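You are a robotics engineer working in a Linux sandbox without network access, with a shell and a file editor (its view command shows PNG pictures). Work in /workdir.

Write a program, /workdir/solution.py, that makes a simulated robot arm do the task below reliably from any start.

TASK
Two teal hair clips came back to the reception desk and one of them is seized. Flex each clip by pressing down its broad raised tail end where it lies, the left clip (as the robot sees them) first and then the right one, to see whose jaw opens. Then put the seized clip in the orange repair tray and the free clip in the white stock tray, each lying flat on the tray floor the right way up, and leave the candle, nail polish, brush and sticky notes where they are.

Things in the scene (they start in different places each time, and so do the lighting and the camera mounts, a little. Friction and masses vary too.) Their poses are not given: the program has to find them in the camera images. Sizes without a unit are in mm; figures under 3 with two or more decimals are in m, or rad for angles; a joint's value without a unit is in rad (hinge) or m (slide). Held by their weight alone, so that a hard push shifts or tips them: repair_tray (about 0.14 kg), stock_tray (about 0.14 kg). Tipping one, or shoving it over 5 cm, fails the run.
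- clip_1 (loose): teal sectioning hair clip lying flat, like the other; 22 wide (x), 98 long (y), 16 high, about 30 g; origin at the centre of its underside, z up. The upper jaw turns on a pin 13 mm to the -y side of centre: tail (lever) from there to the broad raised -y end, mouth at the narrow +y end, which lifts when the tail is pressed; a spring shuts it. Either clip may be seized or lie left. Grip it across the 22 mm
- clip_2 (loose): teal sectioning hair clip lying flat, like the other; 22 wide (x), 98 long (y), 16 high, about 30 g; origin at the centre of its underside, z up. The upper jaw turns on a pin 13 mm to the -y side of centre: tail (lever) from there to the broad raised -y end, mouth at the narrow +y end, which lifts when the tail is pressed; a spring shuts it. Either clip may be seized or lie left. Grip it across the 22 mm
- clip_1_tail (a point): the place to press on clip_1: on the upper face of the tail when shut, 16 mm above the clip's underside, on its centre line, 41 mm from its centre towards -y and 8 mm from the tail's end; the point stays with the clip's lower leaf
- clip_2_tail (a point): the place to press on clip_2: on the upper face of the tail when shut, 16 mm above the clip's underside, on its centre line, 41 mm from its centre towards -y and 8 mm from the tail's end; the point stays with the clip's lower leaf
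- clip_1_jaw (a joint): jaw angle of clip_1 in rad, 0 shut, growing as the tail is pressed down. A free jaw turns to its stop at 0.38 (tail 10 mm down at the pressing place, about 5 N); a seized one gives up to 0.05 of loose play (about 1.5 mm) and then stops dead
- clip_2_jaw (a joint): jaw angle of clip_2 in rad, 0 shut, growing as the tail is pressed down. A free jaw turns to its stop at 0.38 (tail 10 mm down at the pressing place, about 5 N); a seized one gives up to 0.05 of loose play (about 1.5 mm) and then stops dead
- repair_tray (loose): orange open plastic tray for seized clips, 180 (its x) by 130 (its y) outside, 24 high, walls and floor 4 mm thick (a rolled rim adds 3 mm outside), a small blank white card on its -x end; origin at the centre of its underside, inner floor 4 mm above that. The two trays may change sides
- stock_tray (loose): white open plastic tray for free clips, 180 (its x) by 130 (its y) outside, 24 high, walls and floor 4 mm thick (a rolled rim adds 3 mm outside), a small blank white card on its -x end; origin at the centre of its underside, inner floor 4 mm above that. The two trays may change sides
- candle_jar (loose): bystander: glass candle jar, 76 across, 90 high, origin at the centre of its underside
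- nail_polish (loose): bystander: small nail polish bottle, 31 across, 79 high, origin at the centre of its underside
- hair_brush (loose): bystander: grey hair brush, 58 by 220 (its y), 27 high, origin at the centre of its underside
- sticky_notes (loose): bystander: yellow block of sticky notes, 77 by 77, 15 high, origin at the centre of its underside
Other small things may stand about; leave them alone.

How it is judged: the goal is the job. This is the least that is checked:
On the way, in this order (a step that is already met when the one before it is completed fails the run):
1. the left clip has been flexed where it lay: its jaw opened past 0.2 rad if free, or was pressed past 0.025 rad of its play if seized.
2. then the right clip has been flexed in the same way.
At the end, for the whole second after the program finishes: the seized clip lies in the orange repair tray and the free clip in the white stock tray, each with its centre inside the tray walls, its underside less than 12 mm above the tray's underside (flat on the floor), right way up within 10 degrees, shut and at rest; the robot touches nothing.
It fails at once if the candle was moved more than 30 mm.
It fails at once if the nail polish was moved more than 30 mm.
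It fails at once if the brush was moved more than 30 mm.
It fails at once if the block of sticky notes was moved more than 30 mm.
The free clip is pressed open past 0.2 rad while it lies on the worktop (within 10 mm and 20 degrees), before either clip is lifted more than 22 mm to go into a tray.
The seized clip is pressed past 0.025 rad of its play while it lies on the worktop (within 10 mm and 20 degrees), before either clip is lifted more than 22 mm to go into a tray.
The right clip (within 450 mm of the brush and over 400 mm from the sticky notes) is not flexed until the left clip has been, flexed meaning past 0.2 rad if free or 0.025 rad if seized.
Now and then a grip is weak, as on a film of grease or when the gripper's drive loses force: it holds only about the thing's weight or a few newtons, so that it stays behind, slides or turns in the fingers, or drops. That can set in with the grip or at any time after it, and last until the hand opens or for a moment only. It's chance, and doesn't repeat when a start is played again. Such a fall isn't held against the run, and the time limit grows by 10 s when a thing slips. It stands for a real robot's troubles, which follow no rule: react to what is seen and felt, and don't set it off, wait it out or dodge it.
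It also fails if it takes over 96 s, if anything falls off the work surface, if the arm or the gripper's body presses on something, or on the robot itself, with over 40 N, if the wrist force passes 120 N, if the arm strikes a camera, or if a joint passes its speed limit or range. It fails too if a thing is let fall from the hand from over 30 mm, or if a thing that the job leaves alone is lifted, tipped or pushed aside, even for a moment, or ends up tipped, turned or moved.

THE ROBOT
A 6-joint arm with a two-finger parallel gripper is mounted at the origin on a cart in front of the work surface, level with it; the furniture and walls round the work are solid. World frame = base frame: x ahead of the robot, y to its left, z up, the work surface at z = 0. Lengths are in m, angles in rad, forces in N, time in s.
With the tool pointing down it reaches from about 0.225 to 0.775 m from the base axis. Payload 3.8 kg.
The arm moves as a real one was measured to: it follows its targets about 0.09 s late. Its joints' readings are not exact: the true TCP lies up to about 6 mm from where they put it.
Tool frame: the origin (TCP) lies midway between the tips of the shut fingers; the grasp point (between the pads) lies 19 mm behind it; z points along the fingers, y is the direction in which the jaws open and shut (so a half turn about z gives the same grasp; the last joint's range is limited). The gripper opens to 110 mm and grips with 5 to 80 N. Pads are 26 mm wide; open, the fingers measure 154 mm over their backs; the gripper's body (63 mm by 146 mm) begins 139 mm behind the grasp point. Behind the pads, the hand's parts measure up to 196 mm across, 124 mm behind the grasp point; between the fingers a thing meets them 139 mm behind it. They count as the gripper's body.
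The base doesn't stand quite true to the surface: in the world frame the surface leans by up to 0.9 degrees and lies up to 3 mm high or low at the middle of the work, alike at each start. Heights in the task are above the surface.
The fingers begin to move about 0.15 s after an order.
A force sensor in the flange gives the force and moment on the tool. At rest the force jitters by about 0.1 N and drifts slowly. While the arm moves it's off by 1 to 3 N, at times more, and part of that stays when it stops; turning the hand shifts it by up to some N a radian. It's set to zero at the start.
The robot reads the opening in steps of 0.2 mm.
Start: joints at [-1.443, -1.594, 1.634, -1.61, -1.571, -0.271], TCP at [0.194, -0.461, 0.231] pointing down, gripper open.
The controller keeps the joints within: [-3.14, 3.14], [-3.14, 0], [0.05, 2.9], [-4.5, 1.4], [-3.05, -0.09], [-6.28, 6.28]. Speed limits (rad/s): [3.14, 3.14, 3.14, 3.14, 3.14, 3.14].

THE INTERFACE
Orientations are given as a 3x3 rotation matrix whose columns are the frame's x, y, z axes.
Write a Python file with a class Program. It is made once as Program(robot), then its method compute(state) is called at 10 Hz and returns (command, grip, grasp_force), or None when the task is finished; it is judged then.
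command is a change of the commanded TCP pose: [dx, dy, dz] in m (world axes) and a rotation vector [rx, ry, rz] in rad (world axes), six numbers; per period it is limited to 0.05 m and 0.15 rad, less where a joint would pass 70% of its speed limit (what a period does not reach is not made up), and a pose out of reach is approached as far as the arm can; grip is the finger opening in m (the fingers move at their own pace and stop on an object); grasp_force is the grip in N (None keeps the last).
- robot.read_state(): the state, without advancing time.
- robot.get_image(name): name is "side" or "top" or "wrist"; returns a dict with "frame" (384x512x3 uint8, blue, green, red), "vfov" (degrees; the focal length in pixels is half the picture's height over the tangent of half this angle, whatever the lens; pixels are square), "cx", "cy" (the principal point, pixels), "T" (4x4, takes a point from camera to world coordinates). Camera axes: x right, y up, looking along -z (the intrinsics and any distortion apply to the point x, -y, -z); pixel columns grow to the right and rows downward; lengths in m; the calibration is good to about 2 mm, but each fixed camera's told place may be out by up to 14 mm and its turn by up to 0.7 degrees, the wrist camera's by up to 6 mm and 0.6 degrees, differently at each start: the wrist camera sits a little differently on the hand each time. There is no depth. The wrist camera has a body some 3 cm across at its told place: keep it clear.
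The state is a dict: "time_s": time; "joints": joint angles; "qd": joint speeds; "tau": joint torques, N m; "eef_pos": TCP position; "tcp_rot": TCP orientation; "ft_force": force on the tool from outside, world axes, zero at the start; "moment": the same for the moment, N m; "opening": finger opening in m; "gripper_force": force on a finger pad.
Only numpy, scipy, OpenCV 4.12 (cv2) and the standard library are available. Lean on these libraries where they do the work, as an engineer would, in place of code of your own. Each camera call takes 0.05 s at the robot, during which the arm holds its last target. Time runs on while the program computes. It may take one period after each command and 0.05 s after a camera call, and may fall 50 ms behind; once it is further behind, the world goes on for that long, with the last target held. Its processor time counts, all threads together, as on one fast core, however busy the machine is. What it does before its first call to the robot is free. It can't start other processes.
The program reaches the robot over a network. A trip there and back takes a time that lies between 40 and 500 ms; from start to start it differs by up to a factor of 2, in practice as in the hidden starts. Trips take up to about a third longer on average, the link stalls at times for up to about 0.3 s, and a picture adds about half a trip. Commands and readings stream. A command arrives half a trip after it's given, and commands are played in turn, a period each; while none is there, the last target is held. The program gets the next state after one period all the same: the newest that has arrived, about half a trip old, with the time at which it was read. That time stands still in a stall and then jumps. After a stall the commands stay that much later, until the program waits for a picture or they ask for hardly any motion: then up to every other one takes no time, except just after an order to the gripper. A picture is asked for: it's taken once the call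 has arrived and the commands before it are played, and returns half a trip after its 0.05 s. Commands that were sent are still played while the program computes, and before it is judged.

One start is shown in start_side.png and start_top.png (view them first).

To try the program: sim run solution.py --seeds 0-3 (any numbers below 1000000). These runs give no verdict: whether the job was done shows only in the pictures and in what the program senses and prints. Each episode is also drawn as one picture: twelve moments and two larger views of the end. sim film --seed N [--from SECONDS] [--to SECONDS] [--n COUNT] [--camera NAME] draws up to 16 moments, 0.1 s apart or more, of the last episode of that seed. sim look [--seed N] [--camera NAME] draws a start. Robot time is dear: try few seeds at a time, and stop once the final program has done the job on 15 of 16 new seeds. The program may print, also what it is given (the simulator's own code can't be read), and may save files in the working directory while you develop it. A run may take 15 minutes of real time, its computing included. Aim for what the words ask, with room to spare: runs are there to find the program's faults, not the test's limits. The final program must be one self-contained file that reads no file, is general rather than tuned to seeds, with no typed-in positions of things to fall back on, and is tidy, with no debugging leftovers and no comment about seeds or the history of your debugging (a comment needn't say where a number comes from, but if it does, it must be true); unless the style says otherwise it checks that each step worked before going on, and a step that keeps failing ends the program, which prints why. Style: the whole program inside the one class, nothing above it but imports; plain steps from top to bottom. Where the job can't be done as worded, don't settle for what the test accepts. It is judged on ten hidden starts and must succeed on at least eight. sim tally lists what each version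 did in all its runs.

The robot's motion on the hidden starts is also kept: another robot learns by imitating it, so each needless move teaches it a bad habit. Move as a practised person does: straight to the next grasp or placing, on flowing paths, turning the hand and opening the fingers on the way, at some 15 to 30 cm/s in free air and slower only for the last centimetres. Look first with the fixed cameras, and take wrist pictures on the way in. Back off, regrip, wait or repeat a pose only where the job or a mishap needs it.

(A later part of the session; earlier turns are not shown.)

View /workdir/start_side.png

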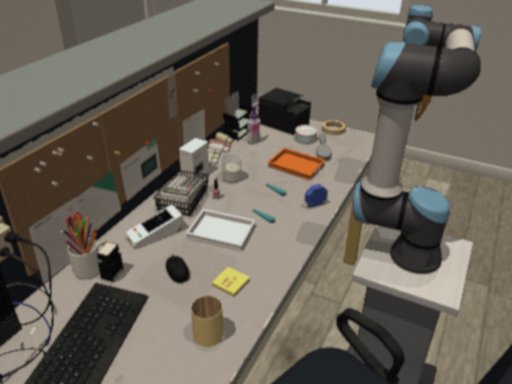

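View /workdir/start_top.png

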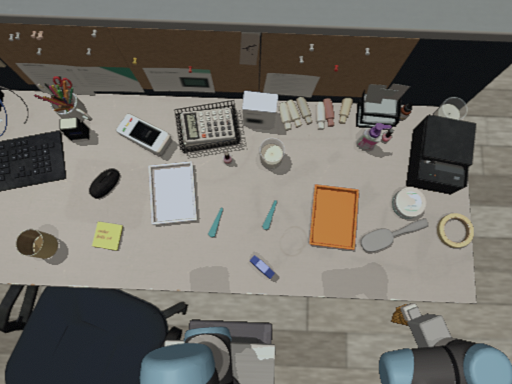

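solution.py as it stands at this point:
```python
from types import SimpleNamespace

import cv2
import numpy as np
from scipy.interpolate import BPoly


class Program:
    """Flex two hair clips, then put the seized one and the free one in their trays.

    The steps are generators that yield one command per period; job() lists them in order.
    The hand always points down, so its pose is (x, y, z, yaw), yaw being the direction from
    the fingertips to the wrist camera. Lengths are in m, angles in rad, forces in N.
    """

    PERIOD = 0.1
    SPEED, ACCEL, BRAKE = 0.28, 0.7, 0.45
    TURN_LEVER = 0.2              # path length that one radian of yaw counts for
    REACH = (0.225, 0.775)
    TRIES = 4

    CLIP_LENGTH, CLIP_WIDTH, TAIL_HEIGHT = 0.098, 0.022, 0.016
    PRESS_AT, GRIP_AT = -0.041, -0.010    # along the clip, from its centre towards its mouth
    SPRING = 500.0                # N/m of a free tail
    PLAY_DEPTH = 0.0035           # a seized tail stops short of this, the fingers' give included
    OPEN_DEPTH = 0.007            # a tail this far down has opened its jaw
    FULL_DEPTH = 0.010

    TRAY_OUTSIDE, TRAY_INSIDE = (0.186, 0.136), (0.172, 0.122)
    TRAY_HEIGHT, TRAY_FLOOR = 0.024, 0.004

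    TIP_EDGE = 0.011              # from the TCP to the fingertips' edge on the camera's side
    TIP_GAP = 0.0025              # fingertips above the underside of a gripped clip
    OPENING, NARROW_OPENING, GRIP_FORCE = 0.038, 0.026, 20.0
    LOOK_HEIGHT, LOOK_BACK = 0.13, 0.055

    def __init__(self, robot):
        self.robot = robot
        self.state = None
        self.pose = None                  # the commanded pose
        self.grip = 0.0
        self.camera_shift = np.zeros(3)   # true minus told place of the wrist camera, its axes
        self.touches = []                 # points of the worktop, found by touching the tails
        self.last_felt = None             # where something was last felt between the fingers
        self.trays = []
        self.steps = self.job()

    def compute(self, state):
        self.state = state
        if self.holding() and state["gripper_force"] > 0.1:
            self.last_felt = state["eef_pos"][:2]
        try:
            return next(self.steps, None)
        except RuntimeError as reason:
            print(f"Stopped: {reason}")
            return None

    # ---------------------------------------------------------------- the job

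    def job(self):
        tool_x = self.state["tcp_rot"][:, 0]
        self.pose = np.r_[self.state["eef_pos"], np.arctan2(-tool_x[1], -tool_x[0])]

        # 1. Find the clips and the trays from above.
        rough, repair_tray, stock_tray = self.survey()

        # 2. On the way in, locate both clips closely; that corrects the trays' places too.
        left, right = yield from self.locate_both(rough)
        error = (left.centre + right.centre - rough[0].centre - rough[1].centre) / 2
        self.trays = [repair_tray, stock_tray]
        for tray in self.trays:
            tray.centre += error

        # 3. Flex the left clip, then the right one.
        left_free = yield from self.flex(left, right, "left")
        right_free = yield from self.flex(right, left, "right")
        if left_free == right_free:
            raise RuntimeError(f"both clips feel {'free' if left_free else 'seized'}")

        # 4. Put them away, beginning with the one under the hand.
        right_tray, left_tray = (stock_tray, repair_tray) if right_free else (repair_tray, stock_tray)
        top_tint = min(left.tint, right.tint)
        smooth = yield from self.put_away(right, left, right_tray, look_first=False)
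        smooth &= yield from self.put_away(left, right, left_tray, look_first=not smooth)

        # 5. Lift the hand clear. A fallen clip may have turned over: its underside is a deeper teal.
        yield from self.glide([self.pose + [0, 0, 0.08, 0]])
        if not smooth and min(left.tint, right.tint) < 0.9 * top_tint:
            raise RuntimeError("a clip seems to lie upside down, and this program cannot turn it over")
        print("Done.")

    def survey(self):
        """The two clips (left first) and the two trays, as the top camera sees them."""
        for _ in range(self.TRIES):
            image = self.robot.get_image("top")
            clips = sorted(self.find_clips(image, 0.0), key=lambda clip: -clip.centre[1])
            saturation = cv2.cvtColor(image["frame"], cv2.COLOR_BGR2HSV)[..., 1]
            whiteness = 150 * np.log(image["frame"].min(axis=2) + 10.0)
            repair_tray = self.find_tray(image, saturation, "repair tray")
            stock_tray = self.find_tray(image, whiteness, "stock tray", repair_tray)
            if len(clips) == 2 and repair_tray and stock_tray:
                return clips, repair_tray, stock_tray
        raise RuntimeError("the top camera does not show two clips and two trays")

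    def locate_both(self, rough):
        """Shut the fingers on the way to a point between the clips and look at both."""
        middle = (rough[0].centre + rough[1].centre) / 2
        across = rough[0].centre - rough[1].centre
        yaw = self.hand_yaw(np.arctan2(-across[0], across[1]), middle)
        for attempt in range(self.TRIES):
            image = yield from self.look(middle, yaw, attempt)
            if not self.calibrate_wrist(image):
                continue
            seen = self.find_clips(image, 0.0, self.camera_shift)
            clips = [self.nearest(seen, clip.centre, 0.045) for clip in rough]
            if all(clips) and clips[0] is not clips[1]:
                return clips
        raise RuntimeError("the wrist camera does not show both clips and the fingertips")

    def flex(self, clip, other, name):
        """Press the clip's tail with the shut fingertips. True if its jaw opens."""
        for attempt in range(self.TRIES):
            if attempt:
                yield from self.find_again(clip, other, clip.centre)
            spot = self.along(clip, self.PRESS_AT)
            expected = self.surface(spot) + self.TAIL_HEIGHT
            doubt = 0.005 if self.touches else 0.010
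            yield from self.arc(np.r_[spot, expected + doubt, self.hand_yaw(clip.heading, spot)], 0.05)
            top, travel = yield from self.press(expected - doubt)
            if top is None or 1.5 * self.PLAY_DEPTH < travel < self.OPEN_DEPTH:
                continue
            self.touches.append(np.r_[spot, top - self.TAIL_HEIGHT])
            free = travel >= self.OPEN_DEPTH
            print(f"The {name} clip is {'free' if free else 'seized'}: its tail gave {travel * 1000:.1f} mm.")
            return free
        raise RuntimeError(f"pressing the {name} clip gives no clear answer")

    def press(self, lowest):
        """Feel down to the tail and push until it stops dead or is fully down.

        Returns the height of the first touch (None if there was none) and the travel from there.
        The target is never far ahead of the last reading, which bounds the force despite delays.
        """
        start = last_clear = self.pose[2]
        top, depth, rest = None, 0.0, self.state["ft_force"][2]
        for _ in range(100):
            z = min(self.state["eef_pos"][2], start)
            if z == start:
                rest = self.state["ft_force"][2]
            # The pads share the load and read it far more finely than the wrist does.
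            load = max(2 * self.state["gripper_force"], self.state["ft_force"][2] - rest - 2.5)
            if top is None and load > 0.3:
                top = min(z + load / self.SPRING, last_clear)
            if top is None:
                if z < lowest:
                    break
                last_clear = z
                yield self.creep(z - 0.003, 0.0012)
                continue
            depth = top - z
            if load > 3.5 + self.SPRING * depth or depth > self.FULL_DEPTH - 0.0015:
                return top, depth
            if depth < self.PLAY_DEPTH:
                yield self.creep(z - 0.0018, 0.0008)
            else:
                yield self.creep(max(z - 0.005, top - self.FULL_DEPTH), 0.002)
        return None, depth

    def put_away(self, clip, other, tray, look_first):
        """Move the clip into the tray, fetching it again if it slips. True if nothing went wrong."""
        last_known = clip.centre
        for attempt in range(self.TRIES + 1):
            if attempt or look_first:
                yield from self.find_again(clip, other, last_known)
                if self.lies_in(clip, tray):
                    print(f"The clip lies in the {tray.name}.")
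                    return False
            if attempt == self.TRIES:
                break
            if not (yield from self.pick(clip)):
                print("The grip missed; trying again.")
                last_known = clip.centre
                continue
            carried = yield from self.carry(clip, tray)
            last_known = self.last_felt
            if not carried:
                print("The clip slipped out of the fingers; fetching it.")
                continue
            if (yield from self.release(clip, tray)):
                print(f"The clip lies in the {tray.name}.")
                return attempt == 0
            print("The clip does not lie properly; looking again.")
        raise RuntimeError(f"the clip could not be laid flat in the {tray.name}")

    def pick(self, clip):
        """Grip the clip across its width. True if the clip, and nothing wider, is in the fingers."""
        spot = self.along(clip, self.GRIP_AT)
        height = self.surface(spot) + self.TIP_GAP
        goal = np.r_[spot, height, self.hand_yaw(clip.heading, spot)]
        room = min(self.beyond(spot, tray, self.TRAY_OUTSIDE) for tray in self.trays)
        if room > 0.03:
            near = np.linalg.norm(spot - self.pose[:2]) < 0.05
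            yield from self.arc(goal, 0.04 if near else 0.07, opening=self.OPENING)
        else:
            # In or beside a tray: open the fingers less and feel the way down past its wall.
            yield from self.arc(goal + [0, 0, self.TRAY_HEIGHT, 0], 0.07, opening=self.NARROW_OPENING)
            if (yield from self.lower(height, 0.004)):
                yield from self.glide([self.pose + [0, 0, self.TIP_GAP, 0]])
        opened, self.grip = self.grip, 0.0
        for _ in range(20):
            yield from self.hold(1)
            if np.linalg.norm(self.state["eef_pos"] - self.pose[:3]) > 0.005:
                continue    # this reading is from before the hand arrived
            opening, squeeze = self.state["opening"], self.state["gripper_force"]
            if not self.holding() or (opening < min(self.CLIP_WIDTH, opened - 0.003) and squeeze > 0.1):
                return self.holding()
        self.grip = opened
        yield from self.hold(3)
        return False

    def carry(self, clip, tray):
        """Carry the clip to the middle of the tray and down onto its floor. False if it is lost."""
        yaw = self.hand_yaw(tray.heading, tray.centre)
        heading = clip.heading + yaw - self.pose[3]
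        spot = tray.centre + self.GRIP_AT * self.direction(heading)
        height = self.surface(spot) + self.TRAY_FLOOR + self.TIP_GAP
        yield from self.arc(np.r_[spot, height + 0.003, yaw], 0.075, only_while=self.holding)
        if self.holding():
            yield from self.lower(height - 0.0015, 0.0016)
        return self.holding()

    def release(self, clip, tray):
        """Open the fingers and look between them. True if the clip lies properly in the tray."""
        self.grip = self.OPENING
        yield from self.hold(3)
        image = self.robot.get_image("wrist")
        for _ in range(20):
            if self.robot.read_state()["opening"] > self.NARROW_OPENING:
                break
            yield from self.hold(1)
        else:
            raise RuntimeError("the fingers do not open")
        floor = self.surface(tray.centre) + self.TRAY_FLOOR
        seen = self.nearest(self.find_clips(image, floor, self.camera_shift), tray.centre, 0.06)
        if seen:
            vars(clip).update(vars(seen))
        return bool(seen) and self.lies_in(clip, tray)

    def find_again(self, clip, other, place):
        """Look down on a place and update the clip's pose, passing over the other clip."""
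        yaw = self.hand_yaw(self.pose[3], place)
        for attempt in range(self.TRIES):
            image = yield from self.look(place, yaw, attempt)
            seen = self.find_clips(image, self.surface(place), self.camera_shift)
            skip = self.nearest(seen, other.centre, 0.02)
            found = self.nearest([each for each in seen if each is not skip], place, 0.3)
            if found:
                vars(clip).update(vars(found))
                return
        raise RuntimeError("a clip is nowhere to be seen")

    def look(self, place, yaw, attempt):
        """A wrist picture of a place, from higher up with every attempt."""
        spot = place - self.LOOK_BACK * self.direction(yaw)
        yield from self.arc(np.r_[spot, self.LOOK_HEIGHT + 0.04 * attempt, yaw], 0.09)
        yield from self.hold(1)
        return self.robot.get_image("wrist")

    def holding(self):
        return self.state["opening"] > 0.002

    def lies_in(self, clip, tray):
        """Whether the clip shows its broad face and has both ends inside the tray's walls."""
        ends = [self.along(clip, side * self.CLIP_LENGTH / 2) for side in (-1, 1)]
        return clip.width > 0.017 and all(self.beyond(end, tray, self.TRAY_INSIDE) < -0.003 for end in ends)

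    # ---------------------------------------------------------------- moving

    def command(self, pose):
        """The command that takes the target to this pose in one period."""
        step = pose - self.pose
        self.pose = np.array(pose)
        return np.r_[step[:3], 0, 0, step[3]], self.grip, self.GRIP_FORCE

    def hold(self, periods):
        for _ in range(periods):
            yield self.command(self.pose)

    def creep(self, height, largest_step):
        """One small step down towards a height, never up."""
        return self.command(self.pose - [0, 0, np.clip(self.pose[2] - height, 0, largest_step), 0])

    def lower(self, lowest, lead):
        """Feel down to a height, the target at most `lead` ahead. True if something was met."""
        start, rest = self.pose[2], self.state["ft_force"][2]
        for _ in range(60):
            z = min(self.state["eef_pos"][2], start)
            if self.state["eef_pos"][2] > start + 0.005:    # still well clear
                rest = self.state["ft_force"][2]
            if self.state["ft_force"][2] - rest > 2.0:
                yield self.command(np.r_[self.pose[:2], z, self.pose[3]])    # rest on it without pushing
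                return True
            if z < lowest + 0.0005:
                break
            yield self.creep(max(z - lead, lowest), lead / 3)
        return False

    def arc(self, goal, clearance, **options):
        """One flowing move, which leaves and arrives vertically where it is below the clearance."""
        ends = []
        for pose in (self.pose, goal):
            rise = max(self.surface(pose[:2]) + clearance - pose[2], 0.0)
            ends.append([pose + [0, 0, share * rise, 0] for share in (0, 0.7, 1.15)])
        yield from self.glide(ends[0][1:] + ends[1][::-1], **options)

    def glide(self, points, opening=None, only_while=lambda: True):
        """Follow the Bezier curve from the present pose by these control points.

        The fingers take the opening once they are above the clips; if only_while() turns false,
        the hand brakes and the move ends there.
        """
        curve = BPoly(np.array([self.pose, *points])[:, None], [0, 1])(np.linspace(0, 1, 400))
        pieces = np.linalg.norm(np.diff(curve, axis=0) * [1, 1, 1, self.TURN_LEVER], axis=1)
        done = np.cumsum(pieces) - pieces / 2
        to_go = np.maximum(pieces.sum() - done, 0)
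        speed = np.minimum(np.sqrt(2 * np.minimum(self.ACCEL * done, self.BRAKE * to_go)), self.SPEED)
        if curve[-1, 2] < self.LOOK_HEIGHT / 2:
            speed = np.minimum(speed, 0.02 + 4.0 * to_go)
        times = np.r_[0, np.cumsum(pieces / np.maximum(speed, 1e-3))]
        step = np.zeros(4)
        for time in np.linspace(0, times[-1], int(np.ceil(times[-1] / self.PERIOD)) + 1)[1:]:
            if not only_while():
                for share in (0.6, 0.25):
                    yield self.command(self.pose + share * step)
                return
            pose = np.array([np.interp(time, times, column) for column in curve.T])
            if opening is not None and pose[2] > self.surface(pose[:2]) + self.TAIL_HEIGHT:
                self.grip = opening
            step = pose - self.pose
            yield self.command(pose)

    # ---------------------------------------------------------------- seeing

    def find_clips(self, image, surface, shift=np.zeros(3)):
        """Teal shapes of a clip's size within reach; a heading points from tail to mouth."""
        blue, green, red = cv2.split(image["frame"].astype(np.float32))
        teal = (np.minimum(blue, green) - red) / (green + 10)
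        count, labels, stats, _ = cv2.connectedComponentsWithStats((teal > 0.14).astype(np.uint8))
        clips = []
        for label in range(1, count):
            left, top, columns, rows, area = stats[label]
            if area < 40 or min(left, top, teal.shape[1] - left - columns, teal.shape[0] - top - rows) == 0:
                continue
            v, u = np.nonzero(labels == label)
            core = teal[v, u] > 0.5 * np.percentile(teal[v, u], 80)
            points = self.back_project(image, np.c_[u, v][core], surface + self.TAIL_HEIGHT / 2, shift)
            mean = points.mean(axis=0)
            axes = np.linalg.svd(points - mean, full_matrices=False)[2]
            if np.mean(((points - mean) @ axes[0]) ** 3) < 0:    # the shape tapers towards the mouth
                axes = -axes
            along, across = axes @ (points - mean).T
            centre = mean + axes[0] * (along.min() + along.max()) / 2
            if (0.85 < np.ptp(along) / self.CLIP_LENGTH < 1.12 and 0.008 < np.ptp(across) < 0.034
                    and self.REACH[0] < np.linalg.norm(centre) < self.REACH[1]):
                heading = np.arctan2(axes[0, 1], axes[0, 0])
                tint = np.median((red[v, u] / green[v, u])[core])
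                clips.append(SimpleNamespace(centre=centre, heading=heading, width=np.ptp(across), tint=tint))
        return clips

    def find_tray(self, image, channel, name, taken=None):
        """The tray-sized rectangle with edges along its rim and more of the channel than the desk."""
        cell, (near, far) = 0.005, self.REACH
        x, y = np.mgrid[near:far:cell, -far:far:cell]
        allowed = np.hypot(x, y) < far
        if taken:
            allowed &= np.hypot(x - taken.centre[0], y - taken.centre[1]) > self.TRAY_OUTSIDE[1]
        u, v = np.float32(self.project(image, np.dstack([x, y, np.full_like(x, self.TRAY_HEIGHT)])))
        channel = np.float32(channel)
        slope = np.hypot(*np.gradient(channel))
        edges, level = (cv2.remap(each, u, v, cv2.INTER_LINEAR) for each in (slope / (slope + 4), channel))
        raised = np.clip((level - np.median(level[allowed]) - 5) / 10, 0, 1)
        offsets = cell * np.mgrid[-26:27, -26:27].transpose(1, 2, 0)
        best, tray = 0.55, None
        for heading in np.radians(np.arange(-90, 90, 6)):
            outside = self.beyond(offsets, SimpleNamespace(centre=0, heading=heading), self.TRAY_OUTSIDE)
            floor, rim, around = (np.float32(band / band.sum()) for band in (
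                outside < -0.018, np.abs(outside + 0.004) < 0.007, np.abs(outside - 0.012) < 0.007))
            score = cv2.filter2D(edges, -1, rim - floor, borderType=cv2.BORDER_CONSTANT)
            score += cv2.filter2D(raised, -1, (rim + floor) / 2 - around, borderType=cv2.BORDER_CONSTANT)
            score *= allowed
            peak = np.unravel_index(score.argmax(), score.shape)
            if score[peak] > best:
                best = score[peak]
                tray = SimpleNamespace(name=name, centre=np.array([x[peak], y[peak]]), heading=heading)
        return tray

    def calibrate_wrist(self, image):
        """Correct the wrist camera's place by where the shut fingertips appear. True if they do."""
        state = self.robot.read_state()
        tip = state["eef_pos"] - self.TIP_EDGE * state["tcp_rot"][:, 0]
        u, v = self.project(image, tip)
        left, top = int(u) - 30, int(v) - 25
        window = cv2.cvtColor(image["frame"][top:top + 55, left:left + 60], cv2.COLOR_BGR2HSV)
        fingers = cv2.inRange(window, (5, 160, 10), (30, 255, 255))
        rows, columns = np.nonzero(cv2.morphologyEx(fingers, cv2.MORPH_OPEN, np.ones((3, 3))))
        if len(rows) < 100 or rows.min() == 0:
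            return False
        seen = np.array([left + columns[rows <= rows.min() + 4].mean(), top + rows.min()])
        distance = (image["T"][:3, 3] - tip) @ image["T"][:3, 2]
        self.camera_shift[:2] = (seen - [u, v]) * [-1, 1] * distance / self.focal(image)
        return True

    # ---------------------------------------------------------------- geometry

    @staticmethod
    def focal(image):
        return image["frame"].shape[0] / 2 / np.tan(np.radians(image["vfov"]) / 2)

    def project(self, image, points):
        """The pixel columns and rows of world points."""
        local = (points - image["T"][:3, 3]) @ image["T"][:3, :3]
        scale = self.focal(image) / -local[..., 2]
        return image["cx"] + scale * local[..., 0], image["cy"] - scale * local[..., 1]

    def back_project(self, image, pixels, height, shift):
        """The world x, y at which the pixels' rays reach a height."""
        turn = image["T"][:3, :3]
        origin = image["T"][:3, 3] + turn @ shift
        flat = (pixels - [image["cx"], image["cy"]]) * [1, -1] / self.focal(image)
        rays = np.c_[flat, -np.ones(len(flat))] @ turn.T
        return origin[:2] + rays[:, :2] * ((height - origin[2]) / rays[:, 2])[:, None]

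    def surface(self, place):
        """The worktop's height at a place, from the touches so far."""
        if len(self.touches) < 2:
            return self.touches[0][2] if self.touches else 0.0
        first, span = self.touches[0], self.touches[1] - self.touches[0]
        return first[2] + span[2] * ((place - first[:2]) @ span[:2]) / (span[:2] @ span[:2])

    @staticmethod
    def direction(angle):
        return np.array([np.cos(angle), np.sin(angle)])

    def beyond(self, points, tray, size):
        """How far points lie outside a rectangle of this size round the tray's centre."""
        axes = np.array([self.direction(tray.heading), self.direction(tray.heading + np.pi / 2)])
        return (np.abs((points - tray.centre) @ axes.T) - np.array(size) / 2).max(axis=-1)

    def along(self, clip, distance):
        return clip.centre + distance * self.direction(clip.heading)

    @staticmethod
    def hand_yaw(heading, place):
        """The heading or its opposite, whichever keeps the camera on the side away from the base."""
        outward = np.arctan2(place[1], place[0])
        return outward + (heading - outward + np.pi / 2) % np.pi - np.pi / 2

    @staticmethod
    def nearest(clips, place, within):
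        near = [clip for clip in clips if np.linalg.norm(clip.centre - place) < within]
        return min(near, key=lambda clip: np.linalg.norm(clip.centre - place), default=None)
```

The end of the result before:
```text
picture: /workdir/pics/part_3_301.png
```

```bash
cd /workdir; cat solution.py wrap.txt > dev.py; sim run dev.py --seeds 301; python3 - <<'E'
import pickle,cv2,glob,numpy as np
f=sorted(glob.glob('d/r_*'))[-1]
ims=[i[2]['frame'] for i in pickle.load(open(f,'rb'))[1]][1:4]
o=[]
for F in ims:
    b,g,r=cv2.split(np.float32(F));t=(np.minimum(b,g)-r)/(g+10)
    o.append(np.vstack([F,cv2.cvtColor(np.uint8(np.clip(t*400,0,255)),cv2.COLOR_GRAY2BGR)]))
    print(F[100,200],F[150,215],F[150,243])
cv2.imwrite('pics/a.png',np.hstack(o))
E
```

View /workdir/pics/a.png

```text
seed 301: ran (21.5 s, 0.28 s of it while the program computed)
  peaks (forces smoothed over 0.04 s; joint_speed as a share of its limit): {'wrist_N': 14.31, 'joint_speed': 0.43}
  printed:
    t=0.0 [[548.3, -132.4, 25.5, 20.8], [518.1, -25.0, -25.9, 19.8]]
    shift True [7.1 3.8 0. ]
    t=3.1 [[556.4, -121.4, 25.1, 21.2], [525.8, -11.6, -26.1, 21.2]]
    press (np.float64(0.019670543039182697), np.float64(0.003080623356232999)) [0.48895838 0.00641805]
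    The left clip is seized: its tail gave 3.1 mm.
    press (np.float64(0.021056895413146228), np.float64(0.00892726227468904)) [ 0.51930328 -0.13874778]
    The right clip is free: its tail gave 8.9 mm.
    tray stock tray [558. 167.] 12 opening 0.0165 24.008247998539538
    lower True 1.7 above lowest
    t=15.3 []
    The clip does not lie properly; looking again.
    t=16.8 [[529.7, -10.6, -25.2, 26.0]]
    t=17.8 [[529.4, -10.7, -25.2, 25.0]]
    t=18.8 [[529.2, -10.6, -25.5, 24.9]]
    t=19.8 [[529.0, -10.6, -25.7, 24.2]]
    Stopped: a clip is nowhere to be seen
    /workdir/d/r_1799224997078.pkl
seed 301 drawn, picture: /workdir/pics/film_33_301.png
1 run
[ 83  95 102] [ 84  96 106] [ 83  95 104]
[117 139 143] [118 140 143] [77 88 84]
[123 145 148] [121 143 146] [ 94 103  81]
```

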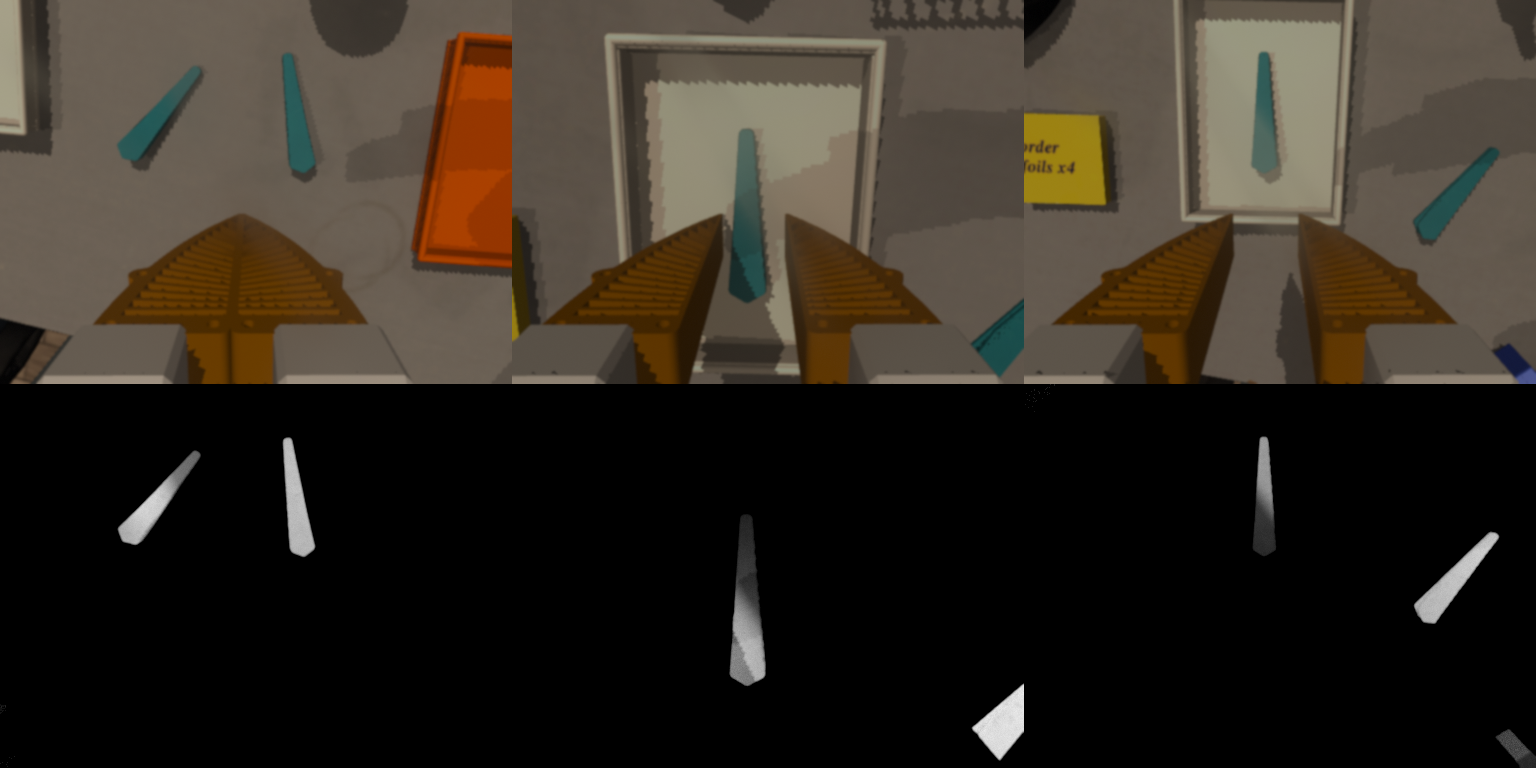

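```bash
cd /workdir; cp solution.py old.py; python3 - <<'E'
s=open('solution.py').read()
def rep(a,b):
    global s
    assert s.count(a)==1,a
    s=s.replace(a,b)
a=s.index("    def find_clips("); b=s.index("    def find_tray(")
s=s[:a]+'''    def find_clips(self, image, surface, shift=(0, 0, 0)):
        """The clips in a picture, best match first. Haze weakens their colour, so several levels are tried."""
        blue, green, red = cv2.split(cv2.GaussianBlur(np.float32(image["frame"]), (3, 3), 0.6))
        teal = (np.minimum(blue + 0.1 * green, green) - red) / (green + 10)
        sharp = teal > 0.4 * cv2.dilate(teal, np.ones((5, 5)))    # without the blurred fringe
        shapes = []
        for level in (0.01, 0.04, 0.08, 0.15):
            count, labels, stats, _ = cv2.connectedComponentsWithStats(np.uint8(sharp & (teal > level)))
            for label in range(1, count):
                left, top, columns, rows, area = stats[label]
                margin = min(left, top, teal.shape[1] - left - columns, teal.shape[0] - top - rows)
                if margin == 0 or not 40 < area < 9000:
                    continue
                v, u = np.nonzero(labels[top:top + rows, left:left + columns] == label)
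                v, u = v + top, u + left
                shape = self.clip_shape(self.back_project(image, np.c_[u, v], surface + self.TAIL_HEIGHT / 2, shift))
                if shape and np.percentile(teal[v, u], 80) > level + 0.06:
                    shape.tint = np.median(red[v, u] / green[v, u])
                    shapes.append(shape)
        clips = []
        for shape in sorted(shapes, key=lambda shape: shape.misfit):
            if not self.nearest(clips, shape.centre, 0.015):
                clips.append(shape)
        return clips

    def clip_shape(self, points):
        """The pose of the clip these points cover (heading from tail to mouth); None if it is no clip."""
        mean = points.mean(axis=0)
        axes = np.linalg.svd(points - mean, full_matrices=False)[2]
        if np.mean(((points - mean) @ axes[0]) ** 3) < 0:    # the shape tapers towards the mouth
            axes = -axes
        along, across = axes @ (points - mean).T
        length, width = np.ptp(along), np.ptp(across)
        centre = mean + axes[0] * (along.min() + along.max()) / 2
        if (0.85 < length / self.CLIP_LENGTH < 1.12 and 0.008 < width < 0.034
                and self.REACH[0] < np.linalg.norm(centre) < self.REACH[1]):
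            return SimpleNamespace(centre=centre, heading=np.arctan2(axes[0, 1], axes[0, 0]), width=width,
                                   misfit=abs(length - self.CLIP_LENGTH) + abs(width - self.CLIP_WIDTH))
        return None

'''+s[b:]
rep("""        window = cv2.cvtColor(image["frame"][top:top + 55, left:left + 60], cv2.COLOR_BGR2HSV)
        fingers = cv2.inRange(window, (5, 160, 10), (30, 255, 255))
        rows, columns = np.nonzero(cv2.morphologyEx(fingers, cv2.MORPH_OPEN, np.ones((3, 3))))
        if len(rows) < 100 or rows.min() == 0:
            return False
""","""        window = cv2.GaussianBlur(np.float32(image["frame"][top:top + 55, left:left + 60]), (3, 3), 0.6)
        orange = (window[..., 2] - window[..., 0]) / (window[..., 2] + 5)
        orange -= np.median(orange[:8])    # the desk beyond the fingertips
        fingers = np.uint8(orange > np.maximum(0.4 * cv2.dilate(orange, np.ones((7, 7))), 0.08))
        labels = cv2.connectedComponents(cv2.morphologyEx(fingers, cv2.MORPH_OPEN, np.ones((3, 3))))[1]
        rows, columns = np.nonzero(labels == labels[-1, 30])
        if labels[-1, 30] == 0 or rows.min() == 0:
            return False
""")
rep("clips = sorted(self.find_clips(image, 0.0), key","clips = sorted(self.find_clips(image, 0.0)[:2], key")
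open('solution.py','w').write(s)
E
cat > th.py <<'E'
import pickle,glob,cv2,numpy as np,time
from solution import Program
from old import Program as Old
np.set_printoptions(precision=1,suppress=True,linewidth=200)
rng=np.random.default_rng(0)
def haze(im,a,c=None):
    y,x=np.mgrid[:384,:512]; c=(rng.uniform(190,300),rng.uniform(100,260)); w=a*np.exp(-(np.hypot(x-c[0],y-c[1])/rng.uniform(40,80))**3)[...,None]
    F=np.float32(im['frame']); col=np.median(F[:200].reshape(-1,3),0)*1.3
    return dict(im,frame=np.uint8(np.clip(F*(1-w)+col*w+rng.normal(0,.7,F.shape),0,255)))
class R:
    def read_state(s): return s.st
r=R();p=Program(r);o=Old(r); tot=miss=omiss=0;errs=[]
for f in sorted(glob.glob('d/r_*')):
    log,ims=pickle.load(open(f,'rb')); w=[i for i in ims if i[0]=='wrist']
    r.st=[l[1] for l in log if l[1]['time_s']>w[0][1]][0]
    p.calibrate_wrist(w[0][2]);o.calibrate_wrist(w[0][2]); s0=p.camera_shift.copy(); e=[]
    for k in range(20):
        e.append(np.abs(p.camera_shift-s0).max()*1e3 if p.calibrate_wrist(haze(w[0][2],.5)) else 99)
    print('shift',s0*1e3,o.camera_shift*1e3,np.sort(e)[-4:])
    for n,t,im in w:
        t0=time.time();a=p.find_clips(im,.005);dt=time.time()-t0;b=o.find_clips(im,.005)
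        print('   %.0fms'%(dt*1e3),len(a),len(b),[np.r_[(c.centre-p.nearest(b,c.centre,1).centre)*1e3 if b else 0,c.width*1e3,c.misfit*1e3,c.tint*100] for c in a])
        for k in range(4):
            hz=haze(im,.5);h=p.find_clips(hz,.005);ho=o.find_clips(hz,.005)
            for c in a:
                m=p.nearest(h,c.centre,.02);tot+=1;miss+=m is None;omiss+=p.nearest(ho,c.centre,.02) is None
                if m: errs.append(np.linalg.norm(m.centre-c.centre)*1e3)
print(tot,miss,omiss,np.percentile(errs,[50,90,99,100]))
base=pickle.load(open(sorted(glob.glob('d/start_*'))[0],'rb'))['top'];res=[]
for f in sorted(glob.glob('looks/*')):
    im=dict(base,frame=cv2.imread(f));a=p.find_clips(im,0);b=o.find_clips(im,0);h=p.find_clips(haze(im,.5),0)
    res.append((len(a),len(h),max(np.linalg.norm(p.nearest(a[:2],c.centre,9).centre-c.centre) for c in b)*1e3))
print(np.array(res).T)
E
python3 th.py
```

```text
shift [ 0.1 -0.3  0. ] [ 0.  -0.3  0. ] [0.2 0.2 0.2 0.2]
   8ms 2 2 [array([-0.1, -0. , 22. ,  2.1, 36.4]), array([-0.3,  0.1, 24.2,  2.5, 36.5])]
   7ms 1 1 [array([ 0. , -0. , 21. ,  7.2, 38.1])]
   5ms 1 1 [array([ 0.3,  0. , 21.5,  4.5, 36.4])]
shift [-1.4  3.8  0. ] [-1.3  3.8  0. ] [0.6 0.6 0.6 0.6]
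   7ms 2 2 [array([-0.3, -0. , 22.6,  1. , 34.8]), array([-0.1, -0.1, 23.6,  2.4, 34.6])]
   5ms 1 1 [array([ 0. ,  0. , 20.8,  5.1, 35.6])]
   6ms 1 1 [array([ 0. , -0. , 21. ,  3.5, 32.9])]
shift [-0.1 -3.1  0. ] [-0.1 -2.5  0. ] [0.2 0.2 0.6 0.6]
   7ms 2 2 [array([-0. , -0. , 21.7,  1.8, 36. ]), array([-0.1, -0.1, 21.7,  2. , 39.3])]
   6ms 1 1 [array([-0.3,  0.1, 19.7,  2.6, 45.9])]
   6ms 1 1 [array([-0.3, -0. , 20.8,  4.3, 41.8])]
shift [-1.6  0.9  0. ] [-1.7  1.5  0. ] [0.6 0.6 0.6 0.6]
   8ms 2 2 [array([-0. , -0. , 22.7,  1.1, 31.7]), array([-0. ,  0. , 23.6,  3.2, 32. ])]
   8ms 2 2 [array([ 0.1, -0.1, 24.4,  3.3, 31.7]), array([ 0.3,  0. , 22. ,  4.1, 31.8])]
   8ms 1 1 [array([-0.3, -0. , 21.3,  6.4, 30.4])]
   4ms 1 1 [array([-0. , -0. , 21.2,  2. , 32.1])]
   6ms 1 1 [array([ 0. ,  0.1, 25.5,  4.8, 32. ])]
   5ms 1 1 [array([-0.3,  0. , 21.3,  8.1, 32. ])]
shift [2.  0.9 0. ] [2.  0.9 0. ] [0.3 0.4 0.6 0.6]
   7ms 2 2 [array([-0.3, -0. , 23.5,  2.1, 34.7]), array([-0. , -0.1, 22.9,  2.3, 34.6])]
   6ms 2 2 [array([-0. , -0.1, 23.6,  2.7, 34.2]), array([ 0. , -0. , 25. ,  4. , 33.9])]
   10ms 1 1 [array([ 0. , -0. , 21.1,  4.5, 32.8])]
   7ms 2 2 [array([ 0.3,  0. , 20.7,  1.6, 34.5]), array([ 0. ,  0.1, 26.6,  5. , 35.1])]
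   4ms 1 1 [array([-0.1, -0. , 24.8,  2.9, 34.9])]
   5ms 1 1 [array([-0. , -0. , 21.2,  6.3, 35.3])]
shift [1.5 1.5 0. ] [1.5 1.5 0. ] [0.1 0.3 0.6 0.6]
   7ms 2 2 [array([-0.2, -0. , 23.2,  1.4, 37.5]), array([-0. ,  0.1, 23.7,  2.6, 38.3])]
   7ms 2 2 [array([-0. , -0. , 23. ,  1.2, 38.1]), array([ 0. , -0.1, 23.8,  2.3, 38.6])]
   10ms 2 2 [array([-0. ,  0. , 20.6,  4.7, 38.7]), array([-0.2, -0.1, 26. ,  9.7, 38.3])]
   7ms 2 2 [array([-0. ,  0. , 20.9,  1.7, 38.1]), array([-0.4,  0.1, 23.8,  3.4, 38.5])]
   5ms 1 1 [array([ 0. ,  0.1, 24.2,  3.2, 38. ])]
   6ms 1 1 [array([-0. , -0. , 21.1,  6.4, 37.1])]
shift [-1.7 -4.8  0. ] [-1.7 -4.8  0. ] [0.6 0.6 0.6 0.6]
   7ms 2 2 [array([-0.1, -0.1, 21.7,  0.6, 36.3]), array([ 0. ,  0. , 22.5,  2.6, 35.9])]
   5ms 1 1 [array([-0.3,  0.1, 24.3,  2.9, 31. ])]
   9ms 1 1 [array([ 0.3,  0. , 22.7,  5.2, 30.7])]
   4ms 1 1 [array([-0. ,  0.1, 20.7,  2.7, 36.3])]
   4ms 1 1 [array([-0. , -0.1, 23.6,  3.8, 36.4])]
   6ms 1 1 [array([-0. , -0. , 19.8,  3.4, 36.6])]
shift [1.5 0.9 0. ] [7.1 3.8 0. ] [0.2 0.4 0.6 0.6]
   9ms 2 2 [array([ 0.7, -0.5, 21.9,  0.3, 47.7]), array([ 0.2,  0.2, 21.6,  0.5, 46.1])]
   6ms 1 0 [array([ 0. , 21.1,  2.3, 60.2])]
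   7ms 2 1 [array([ 30.7, 176.3,  20.4,   2.3,  75.1]), array([-0.2,  0.1, 26.5,  6.3, 44.5])]
   6ms 2 1 [array([ 30.5, 176.6,  20.8,   2.2,  73.5]), array([-0.3,  0.1, 25.7,  5.6, 46.3])]
   7ms 2 1 [array([ 31.1, 177. ,  19.9,   3.1,  72.2]), array([-0. ,  0. , 24.9,  4.6, 47.5])]
   7ms 3 1 [array([ 31.2, 177.2,  19.4,   4.2,  70.6]), array([-0.3,  0.1, 24.5,  4.5, 48.6]), array([-168.5, -128.4,   22. ,    9.4,   86.7])]
232 5 75 [0.  0.4 0.8 8. ]
[[2.  2.  2.  2.  2.  2.  2.  2.  2.  2.  2.  2.  2.  2.  2.  2.  2.  2.  2.  2.  2.  2.  2.  2.  2.  2.  2.  2.  2.  3.  2.  2.  2.  2.  2.  2.  2.  2.  2.  2.  2.  2.  2.  2.  2.  2.  2.  2. ]
 [2.  2.  2.  2.  2.  2.  2.  2.  2.  2.  2.  2.  2.  2.  2.  2.  2.  2.  3.  2.  2.  2.  2.  2.  2.  2.  2.  2.  2.  2.  2.  2.  2.  2.  2.  2.  2.  2.  2.  2.  2.  2.  2.  2.  2.  2.  3.  2. ]
 [0.6 0.2 0.2 1.5 0.1 0.2 1.4 0.1 0.2 1.5 1.3 0.4 0.2 0.9 1.5 0.4 0.3 1.6 0.1 0.2 1.1 0.5 0.3 0.2 0.4 0.4 0.5 0.5 0.6 1.4 1.5 0.9 0.6 1.3 0.3 0.4 0.  0.1 0.1 0.1 0.  0.5 1.5 1.3 0.8 0.3 0.4 1.5]]
```

```bash
cd /workdir; python3 - <<'E'
s=open('solution.py').read()
a="if shape and np.percentile(teal[v, u], 80) > level + 0.06:"
assert a in s
s=s.replace(a,"too_blue = blue[v, u].mean() > 1.3 * green[v, u].mean()\n                if shape and not too_blue and np.percentile(teal[v, u], 80) > level + 0.06:")
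s=s.replace("    PLAY_DEPTH = 0.0035           # a seized tail stops short of this, the fingers' give included","    PLAY_DEPTH = 0.0035           # a seized tail has met its stop by this depth")
open('solution.py','w').write(s)
E
python3 th.py | tail -5 | cut -c1-210; sim run solution.py --seeds 301; sim run solution.py --seeds 400-407
```

```text
   9ms 2 1 [array([ 31.2, 177.2,  19.4,   4.2,  70.6]), array([-0.3,  0.1, 24.5,  4.5, 48.6])]
228 5 71 [0.  0.4 0.8 8. ]
[[2.  2.  2.  2.  2.  2.  2.  2.  2.  2.  2.  2.  2.  2.  2.  2.  2.  2.  2.  2.  2.  2.  2.  2.  2.  2.  2.  2.  2.  3.  2.  2.  2.  2.  2.  2.  2.  2.  2.  2.  2.  2.  2.  2.  2.  2.  2.  2. ]
 [2.  2.  2.  2.  2.  2.  2.  2.  2.  2.  2.  2.  2.  2.  2.  2.  2.  2.  3.  2.  2.  2.  2.  2.  2.  2.  2.  2.  2.  2.  2.  2.  2.  2.  2.  2.  2.  2.  2.  2.  2.  2.  2.  2.  2.  2.  3.  2. ]
 [0.6 0.2 0.2 1.5 0.1 0.2 1.4 0.1 0.2 1.5 1.3 0.4 0.2 0.9 1.5 0.4 0.3 1.6 0.1 0.2 1.1 0.5 0.3 0.2 0.4 0.4 0.5 0.5 0.6 1.4 1.5 0.9 0.6 1.3 0.3 0.4 0.  0.1 0.1 0.1 0.  0.5 1.5 1.3 0.8 0.3 0.4 1.5]]
seed 301: ran (26.97 s, 0.3 s of it while the program computed)
  peaks (forces smoothed over 0.04 s; joint_speed as a share of its limit): {'wrist_N': 14.75, 'joint_speed': 0.43}
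  printed:
    The left clip is seized: its tail gave 3.1 mm.
    The right clip is free: its tail gave 8.6 mm.
    The clip lies in the stock tray.
    The clip does not lie properly; looking again.
    Stopped: a clip is nowhere to be seen
seed 301 drawn, picture: /workdir/pics/film_34_301.png
1 run
seed 400: ran (21.54 s, 0.28 s of it while the program computed)
  peaks (forces smoothed over 0.04 s; joint_speed as a share of its limit): {'wrist_N': 14.7, 'joint_speed': 0.23}
  printed:
    The left clip is seized: its tail gave 2.7 mm.
    The right clip is free: its tail gave 8.9 mm.
    The clip lies in the stock tray.
    The clip lies in the repair tray.
    Done.
seed 401: ran (23.75 s, 0.28 s of it while the program computed)
  peaks (forces smoothed over 0.04 s; joint_speed as a share of its limit): {'wrist_N': 17.6, 'joint_speed': 0.21}
  printed:
    The left clip is seized: its tail gave 2.7 mm.
    The right clip is free: its tail gave 8.6 mm.
    The clip lies in the stock tray.
    The clip lies in the repair tray.
    Done.
seed 402: ran (21.59 s, 0.29 s of it while the program computed)
  peaks (forces smoothed over 0.04 s; joint_speed as a share of its limit): {'wrist_N': 10.82, 'joint_speed': 0.31}
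  printed:
    The left clip is seized: its tail gave 2.7 mm.
    The right clip is free: its tail gave 8.9 mm.
    The clip lies in the stock tray.
    The clip lies in the repair tray.
    Done.
seed 403: ran (26.95 s, 0.28 s of it while the program computed)
  peaks (forces smoothed over 0.04 s; joint_speed as a share of its limit): {'wrist_N': 13.53, 'joint_speed': 0.24}
  printed:
    The left clip is free: its tail gave 9.0 mm.
    The right clip is seized: its tail gave 2.7 mm.
    The clip slipped out of the fingers; fetching it.
    The clip lies in the repair tray.
    The clip lies in the stock tray.
    Done.
seed 404: ran (22.61 s, 0.27 s of it while the program computed)
  peaks (forces smoothed over 0.04 s; joint_speed as a share of its limit): {'wrist_N': 13.35, 'joint_speed': 0.26}
  printed:
    The left clip is seized: its tail gave 2.7 mm.
    The right clip is free: its tail gave 9.1 mm.
    The clip lies in the stock tray.
    The clip lies in the repair tray.
    Done.
seed 405: ran (23.9 s, 0.3 s of it while the program computed)
  peaks (forces smoothed over 0.04 s; joint_speed as a share of its limit): {'wrist_N': 14.77, 'joint_speed': 0.32}
  printed:
    The left clip is seized: its tail gave 2.8 mm.
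    The right clip is free: its tail gave 9.3 mm.
    The clip lies in the stock tray.
    The clip lies in the repair tray.
    Done.
seed 406: ran (22.07 s, 0.28 s of it while the program computed)
  peaks (forces smoothed over 0.04 s; joint_speed as a share of its limit): {'wrist_N': 15.09, 'joint_speed': 0.35}
  printed:
    The left clip is free: its tail gave 8.8 mm.
    The right clip is seized: its tail gave 2.7 mm.
    The clip lies in the repair tray.
    The clip lies in the stock tray.
    Done.
seed 407: ran (21.72 s, 0.3 s of it while the program computed)
  peaks (forces smoothed over 0.04 s; joint_speed as a share of its limit): {'wrist_N': 12.5, 'joint_speed': 0.28}
  printed:
    The left clip is free: its tail gave 9.1 mm.
    The right clip is seized: its tail gave 2.6 mm.
    The clip lies in the repair tray.
    The clip lies in the stock tray.
    Done.
seed 400 drawn, picture: /workdir/pics/film_42_400.png
seed 401 drawn, picture: /workdir/pics/film_42_401.png
seed 402 drawn, picture: /workdir/pics/film_42_402.png
seed 403 drawn, picture: /workdir/pics/film_42_403.png
seed 404 drawn, picture: /workdir/pics/film_42_404.png
seed 405 drawn, picture: /workdir/pics/film_42_405.png
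seed 406 drawn, picture: /workdir/pics/film_42_406.png
seed 407 drawn, picture: /workdir/pics/film_42_407.png
8 run
```

```bash
cd /workdir; cat solution.py wrap.txt > dev.py; sim run dev.py --seeds 301 | tail -12; python3 - <<'E'
import pickle,cv2,glob,numpy as np
f=sorted(glob.glob('d/r_*'))[-1]
ims=[i[2]['frame'] for i in pickle.load(open(f,'rb'))[1]][3:6]
o=[]
for F in ims:
    b,g,r=cv2.split(np.float32(F));t=(np.minimum(b+.1*g,g)-r)/(g+10)
    o.append(np.vstack([F,cv2.cvtColor(np.uint8(np.clip(t*100+190,0,255)),cv2.COLOR_GRAY2BGR)]))
    print(F[100,200],F[150,215],F[150,238],t[150,215:260:3].round(2))
cv2.imwrite('pics/a.png',np.hstack(o))
E
```

View /workdir/pics/a.png

```text
    tray repair tray [ 570. -298.] 12 opening 0.016005 20.806506964270284
    lower True 1.9 above lowest
    t=21.1 []
    The clip does not lie properly; looking again.
    t=22.6 []
    t=23.6 []
    t=24.6 []
    t=25.7 []
    Stopped: a clip is nowhere to be seen
    /workdir/d/r_1799225236424.pkl
seed 301 drawn, picture: /workdir/pics/film_43_301.png
1 run
[  0  77 190] [  0  80 194] [ 84  99 110] [-2.07 -2.07 -2.08 -2.03 -2.06 -2.   -0.4  -0.14 -0.15 -0.15 -0.14 -0.19
 -1.28 -2.03 -2.07]
[  0  71 175] [  0  70 175] [ 75  88 100] [-2.1  -2.1  -2.07 -2.07 -2.07 -2.07 -1.09 -0.18 -0.16 -0.15 -0.14 -0.15
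 -0.15 -0.13 -0.53]
[  1  71 171] [  0  70 173] [ 75  89 100] [-2.08 -2.09 -2.08 -2.06 -2.05 -2.06 -1.86 -0.3  -0.15 -0.18 -0.16 -0.16
 -0.16 -0.13 -0.54]
```

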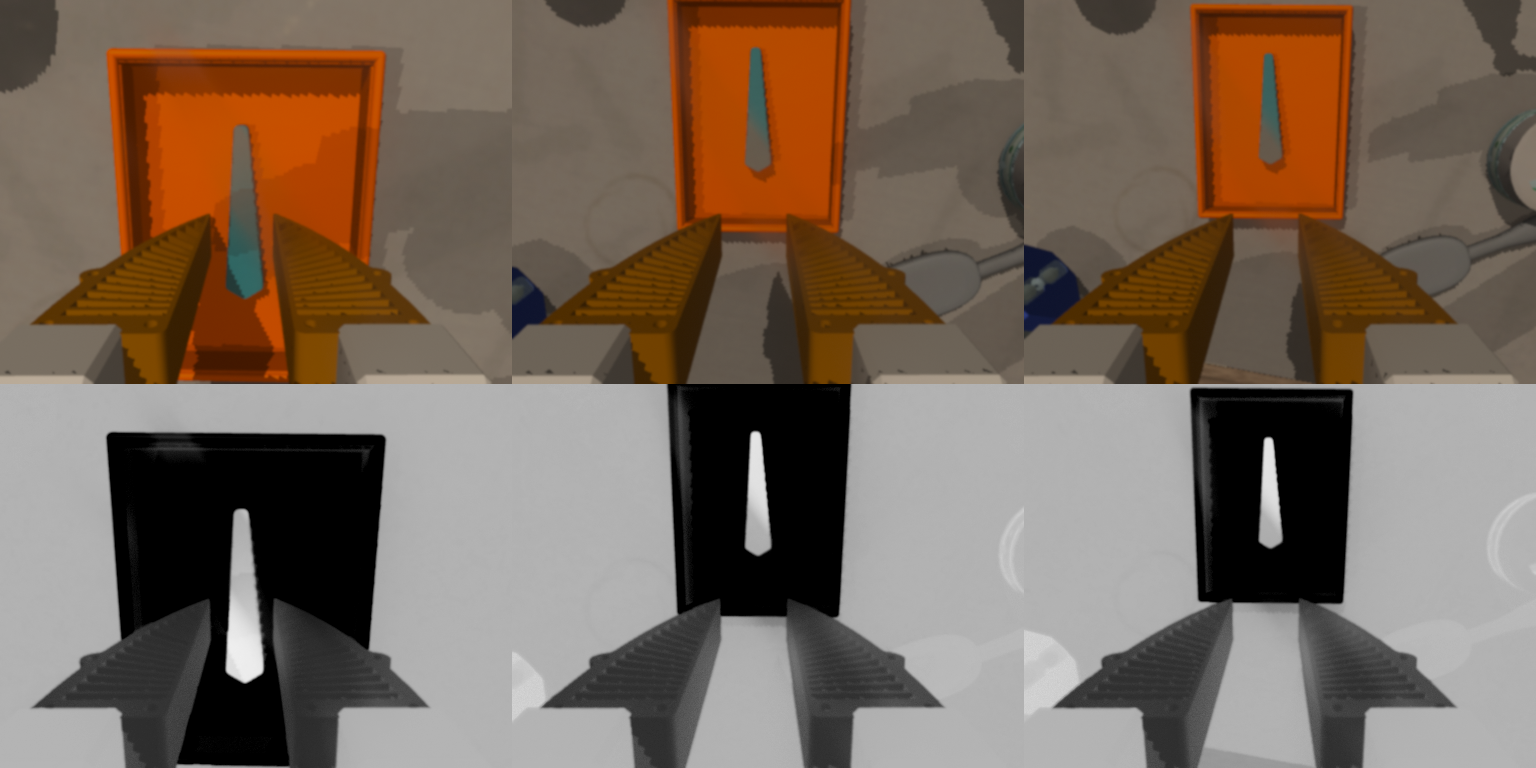

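```bash
cd /workdir; python3 - <<'E'
s=open('solution.py').read()
def rep(a,b):
    global s
    assert s.count(a)==1,a
    s=s.replace(a,b)
rep('''        """The clips in a picture, best match first. Haze weakens their colour, so several levels are tried."""''',
'''        """The clips in a picture, best match first.

        A smudge on the lens mixes the surroundings' colour into theirs, so several levels of
        teal are tried, down to one that only parts them from an orange floor.
        """''')
rep("""        sharp = teal > 0.4 * cv2.dilate(teal, np.ones((5, 5)))    # without the blurred fringe
""","""        middle = 0.6 * cv2.erode(teal, np.ones((5, 5))) + 0.4 * cv2.dilate(teal, np.ones((5, 5)))
        sharp = teal > middle - 0.05    # without the blurred fringe
""")
rep("teal > middle - 0.05 ","(teal > middle - 0.05) | (teal > 0.4 * peak) ")
rep("        middle = 0.6 * cv2.erode(teal, np.ones((5, 5))) + 0.4 * cv2.dilate(teal, np.ones((5, 5)))\n        sharp = (teal > middle - 0.05) | (teal > 0.4 * peak)    # without the blurred fringe\n","        peak = cv2.dilate(teal, np.ones((5, 5)))\n")
rep("""        for level in (0.01, 0.04, 0.08, 0.15):
            count, labels, stats, _ = cv2.connectedComponentsWithStats(np.uint8(sharp & (teal > level)))
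""","""        for level in (-0.6, -0.06, 0.01, 0.04, 0.08, 0.15):
            mask = teal > np.maximum(level, 0.4 * peak + 0.6 * min(level, 0))    # without the blurred fringe
            count, labels, stats, _ = cv2.connectedComponentsWithStats(np.uint8(mask))
""")
rep("80) > level + 0.06:","80) > max(level + 0.06, -0.2):")
open('solution.py','w').write(s)
E
sed -i 's/col=np.median(F\[:200\].reshape(-1,3),0)\*1.3/col=cv2.blur(F,(91,91))*1.1/' th.py; python3 th.py | tail -22 | cut -c1-230;  python3 th.py | awk '/ms/ && $2!=$3' | cut -c1-200
```

```text
   7ms 1 1 [array([ 0. ,  0. , 21.4,  2. , 36.3])]
   8ms 1 1 [array([-0. , -0.1, 23.6,  3.8, 36.4])]
   12ms 1 1 [array([-0. , -0. , 20.4,  2.8, 36.8])]
shift [1.5 0.9 0. ] [7.1 3.8 0. ] [1.7 2.  2.3 2.9]
   11ms 2 2 [array([ 0.7, -0.5, 21.9,  0.3, 47.7]), array([ 0.2,  0.1, 22.1,  0.3, 46.2])]
   10ms 1 0 [array([ 0. , 21.1,  2.3, 60.2])]
   12ms 2 1 [array([ 30.7, 176.3,  20.4,   2.3,  75.8]), array([-0.2,  0.1, 26.5,  6.3, 44.5])]
   11ms 2 1 [array([ 30.5, 176.6,  20.8,   2.2,  74.5]), array([-0.1,  0.1, 26.4,  5.6, 46.4])]
   13ms 2 1 [array([ 31.1, 177. ,  20.9,   2. ,  73.2]), array([-0. ,  0. , 24.9,  4.6, 47.5])]
   11ms 2 1 [array([ 31.2, 177.2,  20.6,   3. ,  71.8]), array([-0.3,  0.1, 24.5,  4.5, 48.6])]
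shift [1.4 0.9 0. ] [7.1 3.8 0. ] [0.6 0.6 0.6 1.7]
   13ms 2 2 [array([ 0.2,  0.2, 21.9,  0.2, 46.1]), array([ 0.7, -0.5, 22.1,  0.4, 47.6])]
   9ms 1 0 [array([ 0. , 21.1,  2.7, 66.4])]
   8ms 1 0 [array([ 0. , 21.8,  4.6, 87. ])]
   6ms 1 0 [array([ 0. , 19.6,  2.5, 85.4])]
   6ms 1 0 [array([ 0. , 19.1,  3.3, 82.7])]
   8ms 1 0 [array([ 0. , 18.9,  4.2, 80.7])]
   10ms 1 0 [array([ 0. , 18.5,  4.2, 80.4])]
260 6 74 [0.  0.3 5.9 8.8]
[[2.  2.  2.  2.  2.  2.  2.  2.  2.  2.  2.  2.  2.  2.  2.  2.  3.  2.  2.  2.  2.  2.  3.  2.  2.  2.  2.  2.  2.  3.  2.  2.  2.  2.  2.  2.  2.  2.  2.  2.  2.  2.  2.  2.  2.  2.  2.  2. ]
 [2.  2.  2.  2.  2.  2.  2.  2.  2.  2.  2.  2.  2.  2.  2.  2.  2.  2.  2.  2.  2.  2.  3.  2.  2.  2.  2.  2.  2.  2.  2.  3.  2.  2.  2.  2.  2.  3.  2.  2.  2.  2.  2.  2.  2.  2.  2.  2. ]
 [0.9 1.1 0.2 1.5 0.3 0.6 1.4 0.8 0.4 1.6 1.3 0.4 0.5 1.  0.2 0.4 1.4 1.6 0.4 0.5 1.1 0.6 1.4 1.6 1.2 1.6 1.5 1.7 0.3 1.4 1.6 0.9 0.6 1.2 0.3 0.3 0.9 0.9 1.6 0.7 0.7 1.5 1.5 1.3 1.4 0.4 0.6 1.3]]
   9ms 1 0 [array([ 0. , 21.1,  2.3, 60.2])]
   12ms 2 1 [array([ 30.7, 176.3,  20.4,   2.3,  75.8]), array([-0.2,  0.1, 26.5,  6.3, 44.5])]
   11ms 2 1 [array([ 30.5, 176.6,  20.8,   2.2,  74.5]), array([-0.1,  0.1, 26.4,  5.6, 46.4])]
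   11ms 2 1 [array([ 31.1, 177. ,  20.9,   2. ,  73.2]), array([-0. ,  0. , 24.9,  4.6, 47.5])]
   10ms 2 1 [array([ 31.2, 177.2,  20.6,   3. ,  71.8]), array([-0.3,  0.1, 24.5,  4.5, 48.6])]
   9ms 1 0 [array([ 0. , 21.1,  2.7, 66.4])]
   7ms 1 0 [array([ 0. , 21.8,  4.6, 87. ])]
   6ms 1 0 [array([ 0. , 19.6,  2.5, 85.4])]
   6ms 1 0 [array([ 0. , 19.1,  3.3, 82.7])]
   7ms 1 0 [array([ 0. , 18.9,  4.2, 80.7])]
   10ms 1 0 [array([ 0. , 18.5,  4.2, 80.4])]
```

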